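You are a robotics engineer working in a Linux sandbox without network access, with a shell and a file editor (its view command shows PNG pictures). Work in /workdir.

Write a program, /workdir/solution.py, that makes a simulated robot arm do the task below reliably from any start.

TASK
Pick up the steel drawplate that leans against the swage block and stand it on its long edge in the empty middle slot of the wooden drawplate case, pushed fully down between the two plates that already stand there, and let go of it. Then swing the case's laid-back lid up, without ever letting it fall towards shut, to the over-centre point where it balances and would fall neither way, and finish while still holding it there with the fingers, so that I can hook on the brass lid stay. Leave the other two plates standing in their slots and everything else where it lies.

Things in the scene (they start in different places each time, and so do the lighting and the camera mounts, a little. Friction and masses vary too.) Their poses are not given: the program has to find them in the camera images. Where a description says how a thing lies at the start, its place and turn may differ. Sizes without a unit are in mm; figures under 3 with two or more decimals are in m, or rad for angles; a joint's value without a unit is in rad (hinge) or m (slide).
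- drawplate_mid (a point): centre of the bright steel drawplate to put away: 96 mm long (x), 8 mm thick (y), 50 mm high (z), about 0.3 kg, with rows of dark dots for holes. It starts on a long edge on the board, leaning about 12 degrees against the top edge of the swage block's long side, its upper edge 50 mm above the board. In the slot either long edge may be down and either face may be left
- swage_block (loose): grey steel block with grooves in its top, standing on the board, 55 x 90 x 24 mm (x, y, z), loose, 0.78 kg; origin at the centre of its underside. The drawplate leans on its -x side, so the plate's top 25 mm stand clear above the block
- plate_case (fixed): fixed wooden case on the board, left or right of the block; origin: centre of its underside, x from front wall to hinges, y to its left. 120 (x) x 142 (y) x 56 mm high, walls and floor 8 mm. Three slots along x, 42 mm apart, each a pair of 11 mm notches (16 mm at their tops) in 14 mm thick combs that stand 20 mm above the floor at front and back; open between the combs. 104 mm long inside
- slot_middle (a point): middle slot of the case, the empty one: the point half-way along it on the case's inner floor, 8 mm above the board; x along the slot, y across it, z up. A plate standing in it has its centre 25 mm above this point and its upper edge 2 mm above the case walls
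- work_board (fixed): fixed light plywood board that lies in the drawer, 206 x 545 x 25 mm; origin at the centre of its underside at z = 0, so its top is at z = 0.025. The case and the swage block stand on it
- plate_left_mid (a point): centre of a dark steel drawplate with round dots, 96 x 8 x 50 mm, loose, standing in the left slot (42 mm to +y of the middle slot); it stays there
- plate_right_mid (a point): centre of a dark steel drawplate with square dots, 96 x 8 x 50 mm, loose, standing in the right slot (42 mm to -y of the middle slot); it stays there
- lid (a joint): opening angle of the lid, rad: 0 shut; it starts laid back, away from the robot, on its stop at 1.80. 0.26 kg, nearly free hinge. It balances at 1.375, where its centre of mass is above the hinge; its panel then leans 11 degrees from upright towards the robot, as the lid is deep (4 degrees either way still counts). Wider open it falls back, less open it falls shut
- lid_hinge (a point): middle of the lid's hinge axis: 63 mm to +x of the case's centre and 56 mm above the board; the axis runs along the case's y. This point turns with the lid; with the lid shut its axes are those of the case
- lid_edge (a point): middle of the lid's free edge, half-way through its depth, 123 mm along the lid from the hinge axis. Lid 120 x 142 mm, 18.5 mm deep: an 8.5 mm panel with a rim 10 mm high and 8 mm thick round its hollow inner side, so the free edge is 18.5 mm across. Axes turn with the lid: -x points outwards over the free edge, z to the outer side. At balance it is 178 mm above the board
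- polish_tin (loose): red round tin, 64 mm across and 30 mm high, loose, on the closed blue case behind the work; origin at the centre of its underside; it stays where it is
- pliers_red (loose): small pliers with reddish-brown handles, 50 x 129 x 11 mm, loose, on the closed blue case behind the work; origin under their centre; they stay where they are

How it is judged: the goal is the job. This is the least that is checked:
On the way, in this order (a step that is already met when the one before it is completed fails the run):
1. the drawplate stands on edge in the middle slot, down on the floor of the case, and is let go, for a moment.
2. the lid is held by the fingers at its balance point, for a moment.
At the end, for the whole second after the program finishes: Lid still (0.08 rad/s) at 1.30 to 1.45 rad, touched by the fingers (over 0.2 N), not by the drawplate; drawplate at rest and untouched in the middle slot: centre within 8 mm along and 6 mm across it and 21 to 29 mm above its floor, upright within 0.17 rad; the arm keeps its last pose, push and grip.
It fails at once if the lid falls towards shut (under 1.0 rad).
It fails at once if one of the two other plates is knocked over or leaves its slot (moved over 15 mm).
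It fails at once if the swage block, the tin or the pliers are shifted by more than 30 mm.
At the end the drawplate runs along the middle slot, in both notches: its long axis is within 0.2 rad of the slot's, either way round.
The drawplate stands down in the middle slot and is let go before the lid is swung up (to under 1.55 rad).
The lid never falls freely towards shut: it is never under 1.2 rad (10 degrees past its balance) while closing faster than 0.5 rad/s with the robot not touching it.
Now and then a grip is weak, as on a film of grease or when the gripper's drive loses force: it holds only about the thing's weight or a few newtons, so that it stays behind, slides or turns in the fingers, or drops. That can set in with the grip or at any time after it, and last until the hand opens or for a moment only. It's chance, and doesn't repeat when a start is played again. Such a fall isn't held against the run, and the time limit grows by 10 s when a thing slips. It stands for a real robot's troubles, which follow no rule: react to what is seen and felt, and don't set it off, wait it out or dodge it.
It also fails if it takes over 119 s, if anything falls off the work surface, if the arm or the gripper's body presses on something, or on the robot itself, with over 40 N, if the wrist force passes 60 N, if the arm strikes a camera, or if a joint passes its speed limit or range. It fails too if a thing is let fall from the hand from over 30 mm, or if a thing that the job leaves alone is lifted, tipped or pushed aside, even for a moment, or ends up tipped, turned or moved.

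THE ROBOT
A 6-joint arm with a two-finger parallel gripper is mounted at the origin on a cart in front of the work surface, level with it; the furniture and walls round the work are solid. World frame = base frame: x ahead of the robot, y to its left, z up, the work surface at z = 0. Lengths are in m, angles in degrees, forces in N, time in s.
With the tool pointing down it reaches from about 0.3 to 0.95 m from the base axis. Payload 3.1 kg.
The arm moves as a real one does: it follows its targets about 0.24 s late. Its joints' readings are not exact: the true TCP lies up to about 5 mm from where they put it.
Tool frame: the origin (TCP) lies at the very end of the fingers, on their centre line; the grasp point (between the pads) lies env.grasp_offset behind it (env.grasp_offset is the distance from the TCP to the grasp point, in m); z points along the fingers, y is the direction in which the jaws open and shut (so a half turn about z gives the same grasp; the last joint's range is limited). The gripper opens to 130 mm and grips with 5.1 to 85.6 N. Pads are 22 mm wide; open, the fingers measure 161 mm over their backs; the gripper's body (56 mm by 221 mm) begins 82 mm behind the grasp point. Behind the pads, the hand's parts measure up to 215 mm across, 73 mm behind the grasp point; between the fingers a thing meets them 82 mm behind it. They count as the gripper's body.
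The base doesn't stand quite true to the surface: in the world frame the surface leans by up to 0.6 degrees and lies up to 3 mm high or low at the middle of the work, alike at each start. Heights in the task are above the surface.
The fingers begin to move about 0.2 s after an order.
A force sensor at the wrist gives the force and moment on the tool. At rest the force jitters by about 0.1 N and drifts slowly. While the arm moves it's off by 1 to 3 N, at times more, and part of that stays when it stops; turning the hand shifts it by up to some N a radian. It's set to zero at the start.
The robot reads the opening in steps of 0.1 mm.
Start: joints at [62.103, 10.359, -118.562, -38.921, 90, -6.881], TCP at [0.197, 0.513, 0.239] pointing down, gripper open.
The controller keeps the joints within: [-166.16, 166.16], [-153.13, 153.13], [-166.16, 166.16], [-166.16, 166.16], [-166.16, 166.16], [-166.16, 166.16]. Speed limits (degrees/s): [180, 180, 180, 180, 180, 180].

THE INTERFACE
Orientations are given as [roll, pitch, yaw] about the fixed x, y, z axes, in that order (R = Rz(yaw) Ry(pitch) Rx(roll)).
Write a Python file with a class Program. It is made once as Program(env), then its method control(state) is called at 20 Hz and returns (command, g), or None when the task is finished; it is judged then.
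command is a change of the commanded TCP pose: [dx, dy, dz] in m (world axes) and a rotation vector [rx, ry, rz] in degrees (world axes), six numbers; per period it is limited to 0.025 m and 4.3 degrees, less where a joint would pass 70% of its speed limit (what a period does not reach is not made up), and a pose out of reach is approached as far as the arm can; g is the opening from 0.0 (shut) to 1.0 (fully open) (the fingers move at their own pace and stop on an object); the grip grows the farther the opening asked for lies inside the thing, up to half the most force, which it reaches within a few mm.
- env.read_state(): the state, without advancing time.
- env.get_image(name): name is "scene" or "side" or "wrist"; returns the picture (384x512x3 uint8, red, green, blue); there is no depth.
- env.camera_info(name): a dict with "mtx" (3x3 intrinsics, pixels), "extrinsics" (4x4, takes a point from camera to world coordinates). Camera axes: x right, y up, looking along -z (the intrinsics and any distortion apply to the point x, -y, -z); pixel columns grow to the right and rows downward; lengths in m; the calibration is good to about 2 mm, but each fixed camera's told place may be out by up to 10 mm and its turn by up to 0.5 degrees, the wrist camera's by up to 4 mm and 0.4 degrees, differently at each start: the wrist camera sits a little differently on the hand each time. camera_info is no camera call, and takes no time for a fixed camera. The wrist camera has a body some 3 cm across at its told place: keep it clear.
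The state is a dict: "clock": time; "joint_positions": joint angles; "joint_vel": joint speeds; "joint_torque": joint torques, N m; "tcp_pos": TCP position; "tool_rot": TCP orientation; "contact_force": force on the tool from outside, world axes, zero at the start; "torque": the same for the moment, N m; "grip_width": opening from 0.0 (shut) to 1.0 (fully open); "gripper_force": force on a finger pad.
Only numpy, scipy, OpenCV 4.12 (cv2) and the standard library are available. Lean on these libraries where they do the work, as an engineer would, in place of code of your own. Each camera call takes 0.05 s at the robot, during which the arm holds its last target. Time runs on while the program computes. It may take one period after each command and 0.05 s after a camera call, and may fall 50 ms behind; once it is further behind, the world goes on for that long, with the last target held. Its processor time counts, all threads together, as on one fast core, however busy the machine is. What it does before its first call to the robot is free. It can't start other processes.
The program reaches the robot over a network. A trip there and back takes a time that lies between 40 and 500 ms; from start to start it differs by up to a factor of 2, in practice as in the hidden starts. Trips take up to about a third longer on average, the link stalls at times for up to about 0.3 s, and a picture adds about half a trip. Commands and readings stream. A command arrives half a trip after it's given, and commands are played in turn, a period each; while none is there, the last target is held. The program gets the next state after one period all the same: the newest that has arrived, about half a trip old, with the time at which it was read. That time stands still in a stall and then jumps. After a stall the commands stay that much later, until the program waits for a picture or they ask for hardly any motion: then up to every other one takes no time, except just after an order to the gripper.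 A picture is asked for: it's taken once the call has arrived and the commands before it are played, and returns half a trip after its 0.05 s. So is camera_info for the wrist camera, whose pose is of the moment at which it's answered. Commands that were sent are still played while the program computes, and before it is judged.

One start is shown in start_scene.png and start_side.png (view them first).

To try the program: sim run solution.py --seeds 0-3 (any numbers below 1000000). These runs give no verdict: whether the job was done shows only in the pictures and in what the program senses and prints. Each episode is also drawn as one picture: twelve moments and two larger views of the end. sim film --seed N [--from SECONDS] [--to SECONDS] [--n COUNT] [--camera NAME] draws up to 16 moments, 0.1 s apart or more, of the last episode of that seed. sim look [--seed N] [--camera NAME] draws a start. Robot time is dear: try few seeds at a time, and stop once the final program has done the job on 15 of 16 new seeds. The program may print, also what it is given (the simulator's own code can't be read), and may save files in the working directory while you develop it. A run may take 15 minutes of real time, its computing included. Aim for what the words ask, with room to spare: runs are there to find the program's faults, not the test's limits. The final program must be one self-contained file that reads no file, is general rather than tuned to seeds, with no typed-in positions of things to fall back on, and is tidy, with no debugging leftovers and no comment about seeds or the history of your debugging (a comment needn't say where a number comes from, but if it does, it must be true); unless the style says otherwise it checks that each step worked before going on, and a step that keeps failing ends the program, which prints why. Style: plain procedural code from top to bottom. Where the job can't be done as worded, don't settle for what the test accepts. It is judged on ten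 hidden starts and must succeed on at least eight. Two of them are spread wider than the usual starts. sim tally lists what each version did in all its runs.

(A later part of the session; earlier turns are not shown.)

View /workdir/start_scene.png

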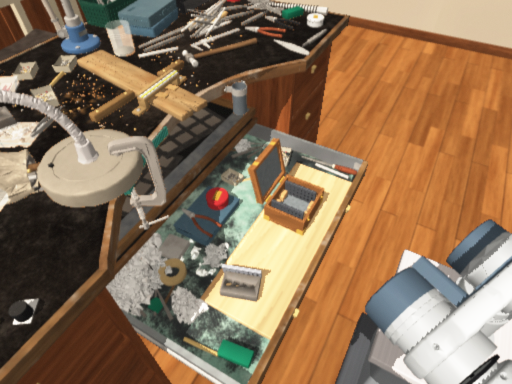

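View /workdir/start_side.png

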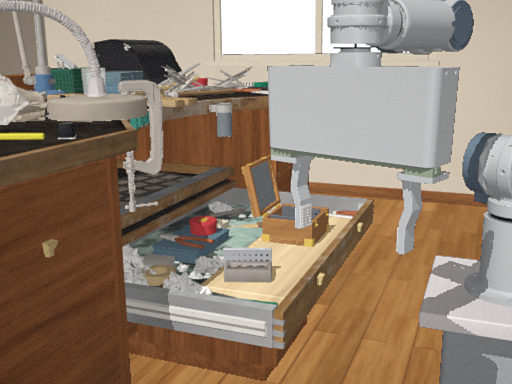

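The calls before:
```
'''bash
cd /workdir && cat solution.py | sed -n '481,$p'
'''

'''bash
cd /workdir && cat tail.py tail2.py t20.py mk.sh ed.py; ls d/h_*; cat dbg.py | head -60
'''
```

```text
        other, other_match = best_fit(PLATE, starts, [view], freedom, reaches=(4, 2.5, 1.5))
        if other_match > match + 0.08:
            plate, match = other, other_match
    return plate if match > 0.65 else expected


def is_seated(plate, case):
    relative = np.linalg.inv(case @ SEATED) @ plate
    return (np.all(np.abs(relative[:3, 3]) < np.array([6, 4.5, 4]) * MM)
            and abs(relative[0, 0]) > np.cos(np.radians(4)) and abs(relative[2, 2]) > np.cos(np.radians(10)))


# ---------------------------------------------------------------- planning

def to_coordinates(T):
    """A tool pose as position, lean from the vertical (a level rotation vector) and yaw."""
    back = -T[:3, 2]
    lean = np.array([-back[1], back[0], 0])
    lean *= np.arccos(min(back[2], 1)) / max(np.linalg.norm(lean), 1e-9)
    x_axis = Rotation.from_rotvec(-lean).apply(T[:3, 0])
    return np.r_[T[:3, 3], np.degrees(lean[:2]), np.degrees(np.arctan2(x_axis[1], x_axis[0]))]


def from_coordinates(c):
    T = pose(c[:3], (180, 0, c[5]))
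    T[:3, :3] = Rotation.from_rotvec([c[3], c[4], 0], degrees=True).as_matrix() @ T[:3, :3]
    return T


def trajectory(start, waypoints, speed, turn_rate=68, joint_rate=90):
    """Tool coordinates, one per period, along straight lines through the waypoints with rounded corners.
    speed is one number, or one for each leg."""
    pieces = 6
    knots = np.array([to_coordinates(T) for T in [start, *waypoints]])
    knots = np.vstack([np.linspace(a, b, pieces, endpoint=False) for a, b in zip(knots, knots[1:])] + [knots[-1]])
    legs = np.diff(knots, axis=0)
    joints = np.array([joints_for(from_coordinates(c)) for c in knots])
    times = np.max([np.linalg.norm(legs[:, :3], axis=1) / np.repeat(np.broadcast_to(speed, len(waypoints)), pieces),
                    np.linalg.norm(legs[:, 3:], axis=1) / turn_rate, np.abs(np.diff(joints, axis=0)).max(1) / joint_rate], axis=0)
    times = np.r_[0, np.cumsum(times + 1e-6)]
    ticks = np.arange(-4 * PERIOD, times[-1] + 6 * PERIOD, PERIOD)
    return np.array([np.convolve(np.interp(ticks, times, k), np.ones(6) / 6, "valid") for k in knots.T]).T


@functools.cache
def hand_points(opening):
    """Points on the fingers, the gripper's body, the camera and the wrist, and the room each needs."""
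    solids = hand_solids(opening)
    parts = [(box_surface(solid, 6 * MM), 1 * MM) for solid in solids[:4]]
    parts += [(box_surface(solids[4], 16 * MM), 10 * MM), (np.array([[80, 9, -178]]) * MM, 30 * MM),
              (np.array([[0, 0, -250], [0, 0, -300], [0, 0, -340]]) * MM, 60 * MM)]
    return np.vstack([p for p, _ in parts]), np.concatenate([np.full(len(p), room) for p, room in parts])


def joints_for(tool):
    """The joint angles that give this tool pose with the elbow up, from the arm's link lengths."""
    back = -tool[:3, 2]
    wrist = tool[:3, 3] + 0.2446 * back
    base = np.arctan2(wrist[1], wrist[0]) - np.arcsin(min(0.0659 / np.hypot(*wrist[:2]), 1))
    outward, across = np.array([np.cos(base), np.sin(base), 0]), np.array([-np.sin(base), np.cos(base), 0])
    link = np.cross(across, back)
    link /= np.linalg.norm(link)
    reach = wrist - 0.19 * link - [0, 0, 0.2408]
    out, up, upper, fore = reach @ outward, reach[2], 0.4694, 0.3491
    bend = np.arccos(np.clip((out ** 2 + up ** 2 - upper ** 2 - fore ** 2) / (2 * upper * fore), -1, 1))
    shoulder = np.arctan2(out, up) - np.arctan2(fore * np.sin(bend), upper + fore * np.cos(bend))
    return np.degrees([base, shoulder, -bend, np.arctan2(link @ outward, link[2]) - shoulder - bend,
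                       np.arccos(back @ across), np.arctan2(np.cross(tool[:3, 0], link) @ back, tool[:3, 0] @ link)])


def reachable(tool):
    """Whether the arm can hold the tool so without folding into itself or nearing a joint's limit."""
    if -tool[2, 2] < np.cos(np.radians(52)) or abs(to_coordinates(tool)[5]) > 150:
        return False
    joints = joints_for(tool)
    return joints[2] > -158 and joints[3] > -140 and abs(joints[5]) < 150


def obstacles(scene):
    return supports(scene) + placed(scene.board, FURNITURE)


def hand_fits(tool, opening, solids):
    points, room = hand_points(opening)
    return (reachable(tool) and reachable(tool @ shift(z=-STAND_OFF))
            and np.all(distance(apply(tool, points), solids) >= room))


def thickness_grasps():
    """Pinches on a long edge; the plainest costs least."""
    for x, pitch, depth in itertools.product((0, -15, 15, -28, 28), (0, -15, 15, -30, 30, -45, 45), (16, 11)):
        hold = pose((x * MM, 0, (33 - depth) * MM), (0, pitch, 0)) @ TOOL_DOWN @ shift(z=8 * MM)
        cost = abs(x) / 10 + abs(pitch) / 12 + (16 - depth) / 2
        yield from (Grasp(flip @ hold, 8 * MM, 19 * MM, cost) for flip in PLATE_FLIPS)


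def face_grasps(jaw_yaw, width, slants, offsets):
    """Grasps from the side of a broad face, slanted about the jaws' axis, that stop short of the other face."""
    for slant, (x, z) in itertools.product(slants, offsets):
        depth = 2.5 * MM - 11 * MM * abs(np.sin(np.radians(slant)))
        hold = shift(x * MM, 0, z * MM) @ turn(roll=90) @ turn(yaw=jaw_yaw) @ turn(pitch=slant) @ TOOL_DOWN
        hold = hold @ shift(z=depth / np.cos(np.radians(slant)))
        cost = abs(slant) / 20 + abs(x + z) / 10
        yield from (Grasp(flip @ hold, width, width + 14 * MM, cost) for flip in PLATE_FLIPS)


PINCHES = list(thickness_grasps())
SLANTED_END_GRASPS = list(face_grasps(90, 96 * MM, (45, -45), [(0, 0)]))
FLAT_GRASPS = (list(face_grasps(0, 50 * MM, (0, 20, -20, 35, -35), [(0, 0), (18, 0), (-18, 0), (34, 0), (-34, 0)]))
               + list(face_grasps(90, 96 * MM, (0, 20, -20, 35, -35), [(0, 0), (0, 14), (0, -14)])))


def free_spots(scene, lying, next_grasps, near):
    """Poses of the plate on free parts of the board from which one of next_grasps can take it, nearest first."""
    things, solids = things_on_board(scene), obstacles(scene)
    spots = [scene.board @ pose((x, y, 0), (0, 0, yaw)) @ lying
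             for x in (0, -0.025, 0.025, 0.045) for y in np.arange(-0.22, 0.221, 0.02) for yaw in (0, -20, 20)]
    spots.sort(key=lambda T: np.linalg.norm(T[:2, 3] - near[:2]) + abs(T[1, 0]) / 10)
    free = (T for T in spots if distance(apply(T, PLATE_SURFACE), things).min() > 25 * MM
            and any(hand_fits(T @ grasp.hold, grasp.gap, solids) for grasp in next_grasps))
    return list(free)


def standing_spots(scene, plate):
    return free_spots(scene, shift(z=25 * MM), PINCHES[:4], plate[:3, 3])


def lying_spots(scene, plate):
    return free_spots(scene, pose((0, 0, 4 * MM), (90, 0, 0)), SLANTED_END_GRASPS, plate[:3, 3])


def first_goal(goals, plate, grasp, solids):
    """The first of the goals at which the hand fits with this grasp, turned as little as may be; or None."""
    for goal in goals:
        for flip in sorted(PLATE_FLIPS, key=lambda f: -np.sum((goal @ f)[:3, :3] * plate[:3, :3])):
            if hand_fits(goal @ flip @ grasp.hold, grasp.gap, solids):
                return goal @ flip
    return None


def lies_in_case(plate, case):
    """Whether the plate has fallen flat, or end down, between the other two."""
    relative = np.linalg.inv(case) @ plate
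    return (np.all(np.abs(relative[:3, 3]) < np.array([20, 22, 45]) * MM)
            and abs(relative[2, 1]) > 0.8 and abs(relative[1, 2]) > 0.95)


def grasp_in_case(plate, case):
    """For a plate lying between the other two: the upright tool's pose across its width once it is slid to the
    middle, and the grasp. That is given for laying it down end first, so that the tool leans only half as much."""
    relative = np.linalg.inv(case) @ plate
    slope = -np.arcsin(relative[2, 0] * np.sign(relative[0, 0]))
    centred = case @ pose((relative[0, 3], 0, min(relative[2, 3], 32.5 * MM)), (90, np.degrees(slope), 0))
    uphill_corner = apply(centred, np.array([-40 * MM * np.clip(slope, -0.4, 0.4), -2.5 * MM, 0]))
    tool = case @ TOOL_DOWN
    tool[:3, 3] = uphill_corner + 11 * MM * np.clip(slope / 0.2, -1, 1) * case[:3, 0]
    end_first = shift(y=48 * MM * abs(np.sin(slope / 2))) @ turn(yaw=-np.degrees(slope / 2))
    return tool, Grasp(end_first @ np.linalg.inv(centred) @ tool, 50 * MM, 58 * MM, 0)


def plan_transfer(scene, plate):
    """A grasp and where to put the plate with it: into the slot if possible, else on edge on the board,
    else flat on the board where it can be stood up. Returns (to the slot?, grasp, goal)."""
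    solids = obstacles(scene)
    if lies_in_case(plate, scene.case):
        tool, grasp = grasp_in_case(plate, scene.case)
        goal = first_goal(lying_spots(scene, plate), tool @ np.linalg.inv(grasp.hold), grasp, placed(shift(z=-2 * MM), solids))
        if goal is None:
            raise Failed("there is no room on the board to lay the plate down")
        return False, grasp, goal
    stages = [(PINCHES, None), (SLANTED_END_GRASPS + PINCHES, standing_spots), (FLAT_GRASPS, lying_spots)]
    for grasps, spots in stages:
        goals = [scene.case @ SEATED] if spots is None else spots(scene, plate)
        ranked = sorted(grasps, key=lambda g: g.cost - (plate @ g.hold)[0, 0])
        # On the second pass the fingertips may brush what the plate lies on.
        for slack, grasp in itertools.product((0, 2.5 * MM), ranked):
            if hand_fits(raised(plate @ grasp.hold, slack), grasp.gap, solids):
                goal = first_goal(goals, plate, grasp, solids)
                if goal is not None:
                    return spots is None, grasp, goal
    raise Failed("the plate lies where the fingers cannot take it")


def route(scene, start, goal, opening, hold=None):
    """Waypoints of the lowest way from start to goal that keeps the hand and a carried plate clear."""
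    solids = obstacles(scene)
    points, room = hand_points(round(opening, 3))
    room = np.maximum(room, 6 * MM)
    if hold is not None:
        points = np.vstack([points, apply(np.linalg.inv(hold), PLATE_SURFACE)])
        room = np.r_[room, np.full(len(PLATE_SURFACE), 10 * MM)]
    for height, detour in itertools.product((0, 0.16, 0.23, 0.29), (0, 0.03)):
        a, b = (raised(T, max(0, height - T[2, 3])) for T in (start, goal))
        middle = from_coordinates((to_coordinates(a) + to_coordinates(b)) / 2 - [detour, 0, 0, 0, 0, 0])
        across = [from_coordinates(c) for c in trajectory(a, [middle, b], 0.4, 200, 400)[3:-3]]
        if all(joints_for(T)[2] > -160 and np.all(distance(apply(T, points), solids) >= room) for T in across):
            break
    return [a, middle, b, goal]


def at_carry_height(scene, plate):
    return raised(plate, max(20 * MM, scene.board[2, 3] + CARRY_HEIGHT - apply(plate, PLATE_SURFACE)[:, 2].min()))


def lid_cage(case, angle, play, push=0.0):
    """Tool pose and opening that enclose the lid's free edge with this play on either side, the fingers leaning
    as the balanced lid does. With push = 1 the far finger bears on the lid's back."""
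    frame = lid_frame(BALANCE)
    outer, inner = apply(np.linalg.inv(frame) @ lid_frame(angle), np.array([[-123, 0, 18.5], [-123, 0, 0]]) * MM)
    tip = outer[0] + 16 * MM
    near = inner[2] - (tip - inner[0]) * np.tan(angle - BALANCE)
    tool = case @ frame @ pose((tip, 0, (outer[2] + near) / 2 - push * play), (-90, 0, -90))
    return tool, outer[2] - near + 2 * play


# ---------------------------------------------------------------- moving

def tool_pose(arm):
    return pose(arm.state["tcp_pos"], arm.state["tool_rot"])


def jaw_opening(arm):
    return arm.state["grip_width"] * FULL_OPENING


def step_to(arm, T):
    command, arm.target = difference(T, arm.target), T
    yield command, arm.grip / FULL_OPENING


def wait_until(arm, condition, seconds):
    for _ in range(round(seconds / PERIOD)):
        if condition():
            return
        yield from step_to(arm, arm.target)


def pause(arm, seconds):
    yield from wait_until(arm, lambda: False, seconds)


def settle(arm):
    """Wait until the readings show the arm at its target, or at rest for longer than they can lag."""
    def still():
        return np.abs(arm.state["joint_vel"]).max() < 0.6

    def arrived():
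        error = np.abs(difference(tool_pose(arm), arm.target))
        return still() and error[:3].max() < 0.5 * MM and error[3:].max() < 0.2

    yield from wait_until(arm, arrived, 1.2)
    yield from wait_until(arm, still, 0.8)


def glide(arm, waypoints, speed, stop=lambda: False):
    """Send the arm through the waypoints; False if stop() came true on the way."""
    for c in trajectory(arm.target, waypoints, speed):
        if stop():
            return False
        yield from step_to(arm, from_coordinates(c))
    return True


def move(arm, waypoints, speed=0.25, stop=lambda: False):
    """The same, and wait for it to come to rest."""
    finished = yield from glide(arm, waypoints, speed, stop)
    yield from settle(arm)
    return finished and not stop()


def force_guard(arm, limit):
    """A test for a change of more than limit in the wrist force from now on."""
    before = arm.state["contact_force"].copy()
    return lambda: np.linalg.norm(arm.state["contact_force"] - before) > limit


def let_go(arm, width, retreat):
    """Open the fingers to width and draw the hand back by the world vector retreat."""
    arm.grip = width
    yield from pause(arm, 0.5)
    yield from glide(arm, [shift(*retreat) @ arm.target], 0.12)


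def close_on(arm, width, squeeze):
    """Close on a thing of about this width; True if the pads feel it."""
    arm.grip = width - squeeze
    yield from wait_until(arm, lambda: jaw_opening(arm) < width + 1.2 * MM, 2.0)
    yield from wait_until(arm, lambda: arm.state["gripper_force"] > 15, 0.6)
    yield from pause(arm, 0.1)
    return not is_empty(arm) and jaw_opening(arm) < width + 4 * MM


def is_empty(arm):
    return jaw_opening(arm) < arm.grip + 0.5 * MM and arm.state["gripper_force"] < 1


def look(arm):
    """A wrist picture, taken at rest. If the arm has not got to its target, the target is set to where it is."""
    image = arm.env.get_image("wrist").astype(np.float32)
    arm.state = arm.env.read_state()
    tool = tool_pose(arm)
    if np.linalg.norm(difference(tool, arm.target)[:3]) > 1.2 * MM and np.abs(arm.state["joint_vel"]).max() < 0.6:
        arm.target = tool
    return View(image, arm.mtx, tool @ arm.mount, tool, jaw_opening(arm))


def travel(arm, scene, goal):
    yield from move(arm, route(scene, arm.target, goal, max(arm.grip, jaw_opening(arm))))


# ---------------------------------------------------------------- the job

def survey(arm):
    """Find the board, correct the wrist camera's mount, and find the case, the block and the plate."""
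    info = arm.env.camera_info("scene")
    board = find_board(View(arm.env.get_image("scene").astype(np.float32), info["mtx"], info["extrinsics"], None, None))
    info = arm.env.camera_info("wrist")
    arm.mtx, told_mount = info["mtx"], np.linalg.inv(tool_pose(arm)) @ info["extrinsics"]
    for x, y in ((-0.045, 0), (-0.055, -0.05), (-0.035, 0.05)):
        yield from move(arm, [board @ shift(x, y, 0.295) @ TOOL_DOWN], speed=0.3)
        arm.mount = told_mount
        view = look(arm)
        error, finger_match = mount_error(view)
        arm.mount = np.linalg.inv(error) @ told_mount
        view = view._replace(camera=view.tool @ arm.mount)
        board = find_board(view)
        case, case_match = find_case(view, board)
        starts = [raised(board, case[2, 3] - BOARD_Z) @ shift(dx, dy) for dx in (-0.012, 0, 0.012) for dy in (-0.02, 0, 0.02)]
        top, _ = best_fit(BOARD, starts, [view], (30, 30, 0.1, 0.01, 0.01, 1), placed(case, CASE.solids), (10, 6, 3, 2))
        scene = SimpleNamespace(board=top, case=case)
        scene.block, plate, block_match = find_block(view, scene)
        if min(finger_match, case_match, block_match) > GOOD_MATCH:
            return scene, plate
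    raise Failed(f"the survey does not match: fingers {finger_match:.2f}, case {case_match:.2f}, block {block_match:.2f}")


def update_case(scene, view, model=CASE, others=()):
    """Refit the case from nearby, which takes out the error of the joints' readings in this place."""
    starts = [scene.case @ shift(x * MM, y * MM) for x, y in ((0, 0), (-3, 0), (3, 0), (0, -3), (0, 3))]
    case, match = best_fit(model, starts, [view], (10, 10, 4, 0.5, 0.5, 3), others)
    if match > GOOD_MATCH:
        scene.case = case
    return match > GOOD_MATCH


def locate_plate(arm, scene, near, expected=None):
    """Look for the plate from several sides, first round the place near and then along the board."""
    arm.grip = FULL_OPENING
    places = [apply(scene.board, np.array([0, y, 0])) for y in (-0.14, 0.14)]
    for place in [near] + sorted(places, key=lambda p: abs(p[1] - scene.block[1, 3])):
        views = []
        side = 1 if arm.target[1, 3] > place[1] else -1
        for x, y in ((-0.01, 0.1 * side), (-0.07, 0), (-0.01, -0.1 * side)):
            yield from travel(arm, scene, shift(np.clip(place[0] + x, 0.36, 0.46), place[1] + y, 0.235) @ TOOL_DOWN)
            views.append(look(arm))
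            if expected is not None and len(views) > 1:
                plate, match = fit_loose_plate(expected, views, things_on_board(scene), (6, 4, 3, 2, 1.5))
                if match > 0.7 and plausible(plate, scene):
                    return plate
        block, match = fit(BLOCK, scene.block, views, (10, 10, 1, 0.3, 0.3, 8), placed(scene.case, CASE.solids))
        if match > GOOD_MATCH:
            scene.block = block
        towards_block = [0, 80 * MM * np.sign(scene.block[1, 3] - place[1]), 0]
        for centre in (most_dotted_place(views, scene), place, place + towards_block):
            plate, match = find_fallen_plate(views, scene, centre)
            if match > GOOD_MATCH:
                return plate
    raise Failed("the plate is nowhere to be seen")


def close_look(arm, scene, plate, tool):
    """Move to just short of the tool pose and refit the plate from there; None if it is not as expected."""
    yield from travel(arm, scene, tool @ shift(z=-STAND_OFF))
    views = [look(arm)]
    if lies_in_case(plate, scene.case):
        update_case(scene, views[0])
    others = things_on_board(scene)
    upright_axis = np.abs(plate[2, :3]) > 0.7
    freedom = np.r_[np.where(upright_axis, 1, 8), np.where(upright_axis, 5, 1)]
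    across = plate[:3, 1 if upright_axis[2] else 2]
    starts = [shift(*(y * MM * across)) @ plate @ shift(x * MM) for x in (0, -3, 3) for y in (0, -4, 4)]

    def merit(result):
        # Seen edge-on, a fit shifted along the plate can match nearly as well, so such a shift counts against it.
        T, edges = result
        return edges + dot_match(T, views, others) / 2 - 0.012 * abs((T - plate)[:3, 3] @ plate[:3, 0]) / MM

    closer, match = max((fit(PLATE, start, views, freedom, others) for start in starts), key=merit)
    return closer if match > CLOSE_MATCH else None


def grip_at(arm, tool, grasp, speed=0.015):
    """Make the last short move to the tool pose and close on the plate; True if the grip is firm."""
    touched = force_guard(arm, 8)
    yield from move(arm, [tool], speed, stop=touched)
    if touched():
        yield from move(arm, [tool_pose(arm) @ shift(z=-1.5 * MM)], speed=0.02)
    if np.linalg.norm(difference(arm.target, tool)[:3]) < 4.5 * MM:
        for _ in range(2):
            if (yield from close_on(arm, grasp.width, 3 * MM)) and arm.state["gripper_force"] > 15:
                return True
            arm.grip = grasp.gap
            yield from wait_until(arm, lambda: jaw_opening(arm) > grasp.gap - MM, 2.0)
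    return False


def pick_up(arm, scene, plate, grasp):
    """Grip the plate. Returns the tool's pose in the plate's frame, or None."""
    arm.grip = min(grasp.gap + 14 * MM, FULL_OPENING)
    plate = yield from close_look(arm, scene, plate, plate @ grasp.hold)
    if plate is None:
        return None
    arm.grip = grasp.gap
    tool = plate @ grasp.hold
    touched = force_guard(arm, 8)
    yield from move(arm, [tool @ shift(z=-25 * MM), tool @ shift(z=-12 * MM)], speed=(0.12, 0.05))
    if not touched() and (yield from grip_at(arm, tool, grasp)):
        return np.linalg.inv(plate) @ arm.target
    yield from let_go(arm, grasp.gap, -50 * MM * tool[:3, 2])
    return None


def pick_out_of_case(arm, scene, plate):
    """Grip a plate that lies between the other two. The fingers only just fit beside it, so they first press
    on its face and slide it to the middle. Returns the tool's pose in the plate's frame, or None."""
    arm.grip = 64 * MM
    plate = yield from close_look(arm, scene, plate, raised(grasp_in_case(plate, scene.case)[0], 20 * MM))
    if plate is None:
        return None
    tool, grasp = grasp_in_case(plate, scene.case)
    _, aside, height = apply(np.linalg.inv(scene.case), plate[:3, 3])
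    clear = raised(tool, 10 * MM + max(height - 32.5 * MM, 0) + 10 * MM * abs(plate[2, 2]))
    arm.grip = 8 * MM
    if abs(aside) > 2 * MM:
        pressing = force_guard(arm, 7)
        yield from move(arm, [shift(*aside * scene.case[:3, 1]) @ clear], speed=0.07)
        for _ in range(6):
            if not pressing():
                yield from move(arm, [raised(arm.target, -2.5 * MM)], speed=0.02)
        slid = shift(*-(aside + np.sign(aside) * MM) * scene.case[:3, 1]) @ arm.target
        yield from move(arm, [slid], speed=0.015)
    yield from move(arm, [clear], speed=0.07)
    arm.grip = grasp.gap
    yield from wait_until(arm, lambda: jaw_opening(arm) > grasp.gap - MM, 1.5)
    if (yield from grip_at(arm, tool, grasp, speed=0.005)):
        return grasp.hold @ np.linalg.inv(tool) @ arm.target
    yield from let_go(arm, grasp.gap - 3 * MM, (0, 0, 60 * MM))
    return None


def carry(arm, scene, hold, goal):
    """Lift the plate and bring it above goal. Returns None, or the place where the fingers lost it."""
    lost_at = []

    def lost():
        if is_empty(arm) and not lost_at:
            lost_at.append(arm.state["tcp_pos"].copy())
        return bool(lost_at)

    lifted = at_carry_height(scene, arm.target @ np.linalg.inv(hold)) @ hold
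    waypoints = route(scene, lifted, at_carry_height(scene, goal) @ hold, jaw_opening(arm), hold)
    yield from move(arm, [lifted] + waypoints, speed=[0.16] + [0.24] * len(waypoints), stop=lost)
    return lost_at[0] if lost_at else None


def put_in_slot(arm, scene, hold, goal):
    """From above the case, lower the held plate into the slot, push it home and let go."""
    in_case = np.linalg.inv(scene.case) @ goal
    for along, across in np.array([(0, 0), (2, 1.5), (-2, -1.5)]) * MM:
        view = look(arm)
        if is_empty(arm):
            return
        plate = find_held_plate(view, hold)
        hold = np.linalg.inv(plate) @ view.tool
        update_case(scene, view, others=placed(plate, PLATE.solids))
        home = scene.case @ shift(along, across) @ in_case @ hold
        pressing = force_guard(arm, 5)
        yield from glide(arm, [raised(home, 70 * MM)], speed=0.05)
        arm.grip = LIGHT_GRIP
        yield from move(arm, [raised(home, 43 * MM)], speed=0.05)
        if not pressing():
            # It is between the walls. The next stop is inside the notches, and only just so low that fingers
            # which had lost the plate would touch its top.
            yield from move(arm, [raised(home, scene.case[2, 3] + 55.5 * MM - home[2, 3])], speed=0.04)
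        if is_empty(arm) or not pressing():
            break
        arm.grip = FIRM_GRIP
        yield from move(arm, [raised(home, 72 * MM)], speed=0.08)
    else:
        raise Failed("the plate does not go down into the slot")
    for height, speed in ((-2 * MM, 0.02), (-5 * MM, 0.01)):
        if not (is_empty(arm) or pressing()):
            yield from move(arm, [raised(home, height)], speed)
    yield from let_go(arm, 22 * MM, (0, 0, 45 * MM))


def put_on_board(arm, hold, goal, gap):
    """Lower the held plate until it touches the board, and let go. False if it slipped out on the way."""
    touched = force_guard(arm, 5)
    for height, speed in ((1 * MM, 0.07), (-2 * MM, 0.01), (-5 * MM, 0.01)):
        if touched() or not (yield from move(arm, [raised(goal @ hold, height)], speed, stop=lambda: is_empty(arm))):
            break
    held = not is_empty(arm)
    yield from let_go(arm, gap + 8 * MM, -55 * MM * arm.target[:3, 2])
    return held


def check_slot(arm, scene):
    """Look at the middle slot from two sides; True if the plate stands down in it."""
    arm.grip = 70 * MM
    views = []
    for tool in (scene.case @ shift(z=0.16) @ TOOL_DOWN, lid_cage(scene.case, LID_STOP, 0)[0] @ shift(z=-50 * MM)):
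        yield from travel(arm, scene, tool)
        view = look(arm)
        if not update_case(scene, view):
            return False
        # Each view is taken relative to the case as that view shows it.
        to_case = np.linalg.inv(scene.case)
        views.append(view._replace(camera=to_case @ view.camera, tool=to_case @ view.tool))
    starts = [SEATED @ shift(x * MM) for x in (0, -3, 3)]
    plate, match = max((fit_loose_plate(T, views, CASE.solids + COMBS) for T in starts), key=lambda result: result[1])
    return match > CLOSE_MATCH and is_seated(plate, np.eye(4))


def put_plate_away(arm, scene, plate):
    for _ in range(PLATE_ATTEMPTS):
        to_slot, grasp, goal = plan_transfer(scene, plate)
        if lies_in_case(plate, scene.case):
            hold = yield from pick_out_of_case(arm, scene, plate)
        else:
            hold = yield from pick_up(arm, scene, plate, grasp)
        if hold is None:
            print("No grip on the plate; looking again.")
            near, expected = plate[:3, 3], plate
        elif (near := (yield from carry(arm, scene, hold, goal))) is not None:
            print("The plate slipped from the fingers; looking for it.")
            expected = plate
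        elif to_slot:
            yield from put_in_slot(arm, scene, hold, goal)
            if (yield from check_slot(arm, scene)):
                return
            print("The plate is not down in its slot; looking for it.")
            near, expected = goal[:3, 3], goal
        elif (yield from put_on_board(arm, hold, goal, grasp.gap)):
            plate = goal
            continue
        else:
            print("The plate slipped from the fingers; looking for it.")
            near, expected = goal[:3, 3], goal
        plate = yield from locate_plate(arm, scene, near, expected)
        if is_seated(plate, scene.case):
            return
    raise Failed(f"the plate is not in its slot after {PLATE_ATTEMPTS} attempts")


def sweep_lid(arm, scene, start, end, play, seconds):
    """Carry the enclosed lid from one angle to another, taking up the play on the way."""
    for share in np.linspace(0, 1, round(seconds / PERIOD)):
        angle = start + (end - start) * share * share * (3 - 2 * share)
        tool, arm.grip = lid_cage(scene.case, angle, np.interp(share, (0, 0.2), (play, 2 * MM)),
                                  np.interp(share, (0, 0.2, 0.8, 1), (0, 1, 1, 0)))
        yield from step_to(arm, tool)


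def balance_lid(arm, scene):
    """Enclose the lid's free edge, swing it up to its balance point, and pinch it there."""
    play = 7 * MM
    for _ in range(3):
        tool, arm.grip = lid_cage(scene.case, LID_STOP, play)
        above = tool @ shift(z=-50 * MM)
        if np.abs(difference(above, arm.target)[:3]).max() > 10 * MM:
            yield from travel(arm, scene, above)
            update_case(scene, look(arm))
            tool, _ = lid_cage(scene.case, LID_STOP, play)
        yield from wait_until(arm, lambda: abs(jaw_opening(arm) - arm.grip) < MM, 2.0)
        if (yield from move(arm, [tool @ shift(z=-30 * MM), tool], speed=(0.08, 0.025), stop=force_guard(arm, 8))):
            break
        yield from let_go(arm, arm.grip, -70 * MM * tool[:3, 2])
    else:
        raise Failed("the fingers do not get round the lid's edge")
    yield from sweep_lid(arm, scene, LID_STOP, BALANCE, play, 4.5)
    if not (yield from close_on(arm, 18.5 * MM, 1.5 * MM)):
        raise Failed("the lid is not between the fingers")
    for _ in range(3):
        yield from settle(arm)
        view = look(arm)
        update_case(scene, view, RIM, placed(scene.case @ lid_frame(BALANCE), LID.solids))
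        edge = apply(np.linalg.inv(scene.case @ lid_frame(BALANCE)), view.tool[:3, 3])
        error = (edge[2] - 9.25 * MM) / -edge[0]
        if abs(error) < 0.015:
            print(f"The plate is in its slot and the lid is held at {BALANCE + error:.3f} rad.")
            return
        hinge = scene.case @ lid_frame(0)
        yield from move(arm, [hinge @ turn(pitch=-np.degrees(error)) @ np.linalg.inv(hinge) @ arm.target], speed=0.006)
    raise Failed(f"the lid stays {error:.3f} rad off its balance point")


def run(arm):
    try:
        scene, plate = yield from survey(arm)
        yield from put_plate_away(arm, scene, plate)
        yield from balance_lid(arm, scene)
    except Failed as reason:
        print(f"Stopped: {reason}.")


class Program:
    def __init__(self, env):
        fallen_plate_shapes()  # built now, while the clock is not yet running
        self.arm = SimpleNamespace(env=env, state=None, target=None, grip=FULL_OPENING, mtx=None, mount=None)
        self.steps = run(self.arm)

    def control(self, state):
        self.arm.state = state
        if self.arm.target is None:
            self.arm.target = tool_pose(self.arm)
        return next(self.steps, None)
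```

```text

import pickle as _pk, time as _t, inspect as _ins
np.set_printoptions(precision=3,suppress=True,linewidth=200)
_D=dict(views=[],log=[],ev=[],side=[]);_A=[];_G={}
def _f(x):
    if isinstance(x,np.ndarray) and x.shape==(4,4): return str((x[:3,3]*1000).round(1))+str(Rotation.from_matrix(x[:3,:3]).as_euler('xyz',degrees=True).round(1))
    if isinstance(x,Grasp): return 'w%d c%.1f'%(x.width*1000,x.cost)
    if isinstance(x,SimpleNamespace): return ''
    if isinstance(x,tuple): return ' '.join(_f(a) for a in x)
    if isinstance(x,float): return '%.2f'%x
    return str(x)
def log(n,*a):
    _D['ev'].append((n,a,len(_D['views'])-1,_A[0].state['clock']))
    print('%.1f v%d'%(_A[0].state['clock'],len(_D['views'])-1),n,_f(a))
def _wrap(n,ex=None):
    f=globals()[n]
    def post(r,a):
        log(n,r,*(ex(r,a) if ex else ()));return r
    if _ins.isgeneratorfunction(f):
        def g(*a,**k): return post((yield from f(*a,**k)),a)
    else:
        def g(*a,**k): return post(f(*a,**k),a)
    globals()[n]=g
for _n in 'mount_error find_case find_block plan_transfer find_fallen_plate carry check_slot locate_plate put_on_board pick_up'.split(): _wrap(_n)
_wrap('find_held_plate',lambda r,a:('rel',a[1]@np.linalg.inv(a[0].tool)@r))
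_wrap('update_case',lambda r,a:(a[0].case,))
_wrap('close_on',lambda r,a:(float(jaw_opening(a[0])*1e3),float(a[0].state['gripper_force'])))
_wrap('is_seated',lambda r,a:(np.linalg.inv(a[1])@a[0],))
_cl=close_look
def close_look(arm,sc,p,tool):
    r=yield from _cl(arm,sc,p,tool)
    if r is None: log('close look None',0)
    else: log('close look',r,'moved',np.linalg.inv(p)@r)
    return r
_ga=grip_at
def grip_at(arm,tool,g,**k):
    r=yield from _ga(arm,tool,g,**k);log('grip_at',r,np.linalg.inv(tool)@tool_pose(arm),arm.state['contact_force'].round(1));return r
_lg=let_go
def let_go(arm,*a):
    log('let_go',arm.state['contact_force'].round(1),(arm.state['tcp_pos']-arm.target[:3,3]).round(4),float(jaw_opening(arm)*1e3),float(arm.state['gripper_force']));yield from _lg(arm,*a)
_dm=dot_match
def dot_match(p,v,o):
    r=_dm(p,v,o);_G.setdefault('dots',[]).append(r);return r
_cs=check_slot
def check_slot(arm,scene):
    _G['dots']=[];r=yield from _cs(arm,scene);print('   dots',np.round(_G['dots'],2));return r
_lp=locate_plate
def locate_plate(arm,scene,*a):
    _D.setdefault('loc',[]).append((len(_D['views']),SimpleNamespace(**vars(scene)),a));return (yield from _lp(arm,scene,*a))
_ca=carry
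def carry(arm,*a):
    _G.setdefault('t0',len(_D['log']));_G['case']=a[0].case;return (yield from _ca(arm,*a))
_look=look
def look(arm):
    v=_look(arm);_D['views'].append((v.image.astype('u1'),)+tuple(v)[1:]);return v
_P=Program
class Program(_P):
    def control(s,st):
        _A[:]=[s.arm]
        try: r=_P.control(s,st)
        except Exception:
            import traceback;print(traceback.format_exc()[-900:]);r=None
        if DROP and r is not None and 't0' in _G:
            if 'd' not in _G: _G['d']=np.random.default_rng().uniform(*DROP);print('inject at',_G['d'])
            if _G['d']>10:
                if abs(apply(np.linalg.inv(_G['case']),s.arm.target[:3,3])[1])*1e3<_G['d']: _G['t0']=len(_D['log']);_G['d']=0
            if 0<=(len(_D['log'])-_G['t0'])*.05-_G['d']<DUR: r=(r[0],GAP/130)
        _D['log'].append((st,s.arm.target,s.arm.grip))
        if r is None or (st['clock']>117.5 and _G.setdefault('sv',st['clock'])==st['clock']):
            n='d/s_%d.pkl'%(_t.time()*1000%1e9);_E=dict(_D);_E['ev']=[(e[0],tuple(tuple(x) if isinstance(x,Grasp) else x for x in (e[1][0] if isinstance(e[1][0],tuple) else e[1])),*e[2:]) for e in _D['ev']];_pk.dump(_E,open(n,'wb'));print(n)
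        return r

_fh=find_held_plate
def find_held_plate(v,h):
    a=_A[0];ci=a.env.camera_info('side');im=a.env.get_image('side')
    _pk.dump((tuple(v),h,_G['case'],im,ci),open('d/h_%d.pkl'%(_t.time()*1000%1e9),'wb'));return _fh(v,h)
from show import *
rows=[]
for f in sorted(glob.glob('d/h_*'))[-6:]:
    v,h,C,im,ci=pickle.load(open(f,'rb'));v=View(*v);s=View(im.astype('f4'),ci['mtx'],ci['extrinsics'],v.tool,v.opening)
    P=v.tool@np.linalg.inv(h)
    rows.append(np.hstack([draw(v,[(PLATE,P)],4,(P[:3,3]+[.02,0,0],60)),draw(s,[(CASE,C),(PLATE,P)],4,(P[:3,3]-[0,0,.02],60))]))
if len(rows)%2: rows.append(rows[0]*0)
cv2.imwrite('o.png',np.vstack([np.hstack(rows[i:i+2]) for i in range(0,len(rows),2)]))
(cat solution.py; echo "DROP=${1:-None};DUR=${2:-.25};GAP=${3:-8.6}"; cat tail.py) > dev.py
import re
s=open('solution.py').read()
def rep(a,b):
    global s
    assert s.count(a)>=1,a
    s=s.replace(a,b)
def func(name,new):
    global s
    m=re.search(r'^(@functools.cache\n)?def %s\(.*?(?=^\n\n)'%name,s,re.S|re.M);assert m,name
    s=s[:m.start()]+new.strip('\n')+'\n'+s[m.end():]
def save(): open('solution.py','w').write(s)
d/h_224617286.pkl
d/h_224618881.pkl
d/h_224619589.pkl
d/h_224623169.pkl
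d/h_224629325.pkl
d/h_224637211.pkl
import pickle,glob,time
from solution import *
np.set_printoptions(precision=4,suppress=True,linewidth=200)
def mk(s):
    n,im,ci,st=s
    return View(im.astype('f4'),ci['mtx'],ci['extrinsics'],pose(st['tcp_pos'],st['tool_rot']),st['grip_width']*.13)
def draw(v,items,k=3,crop=None):
    o=cv2.resize(v.image.astype('u1'),None,fx=k,fy=k,interpolation=cv2.INTER_CUBIC)
    sol=sum([placed(T,m.solids) for m,T in items],[])
    for m,T in items:
        P=apply(T,m.points);uv=project(v,P)[visible(v,P,sol)]
        for u in uv: cv2.circle(o,tuple(np.round((u+.5)*k-.5).astype(int)),1,(0,255,0) if m is not PLATE else (255,0,0),-1)
    if crop is not None:
        c=project(v,crop[0]);r=crop[1];o=cv2.getRectSubPix(o,(2*r*k,2*r*k),tuple((c*k).round().tolist()))
    return o[...,::-1]
def s6(T): return str((T[:3,3]*1000).round(1))+str(Rotation.from_matrix(T[:3,:3]).as_euler('xyz',degrees=True).round(2))
```

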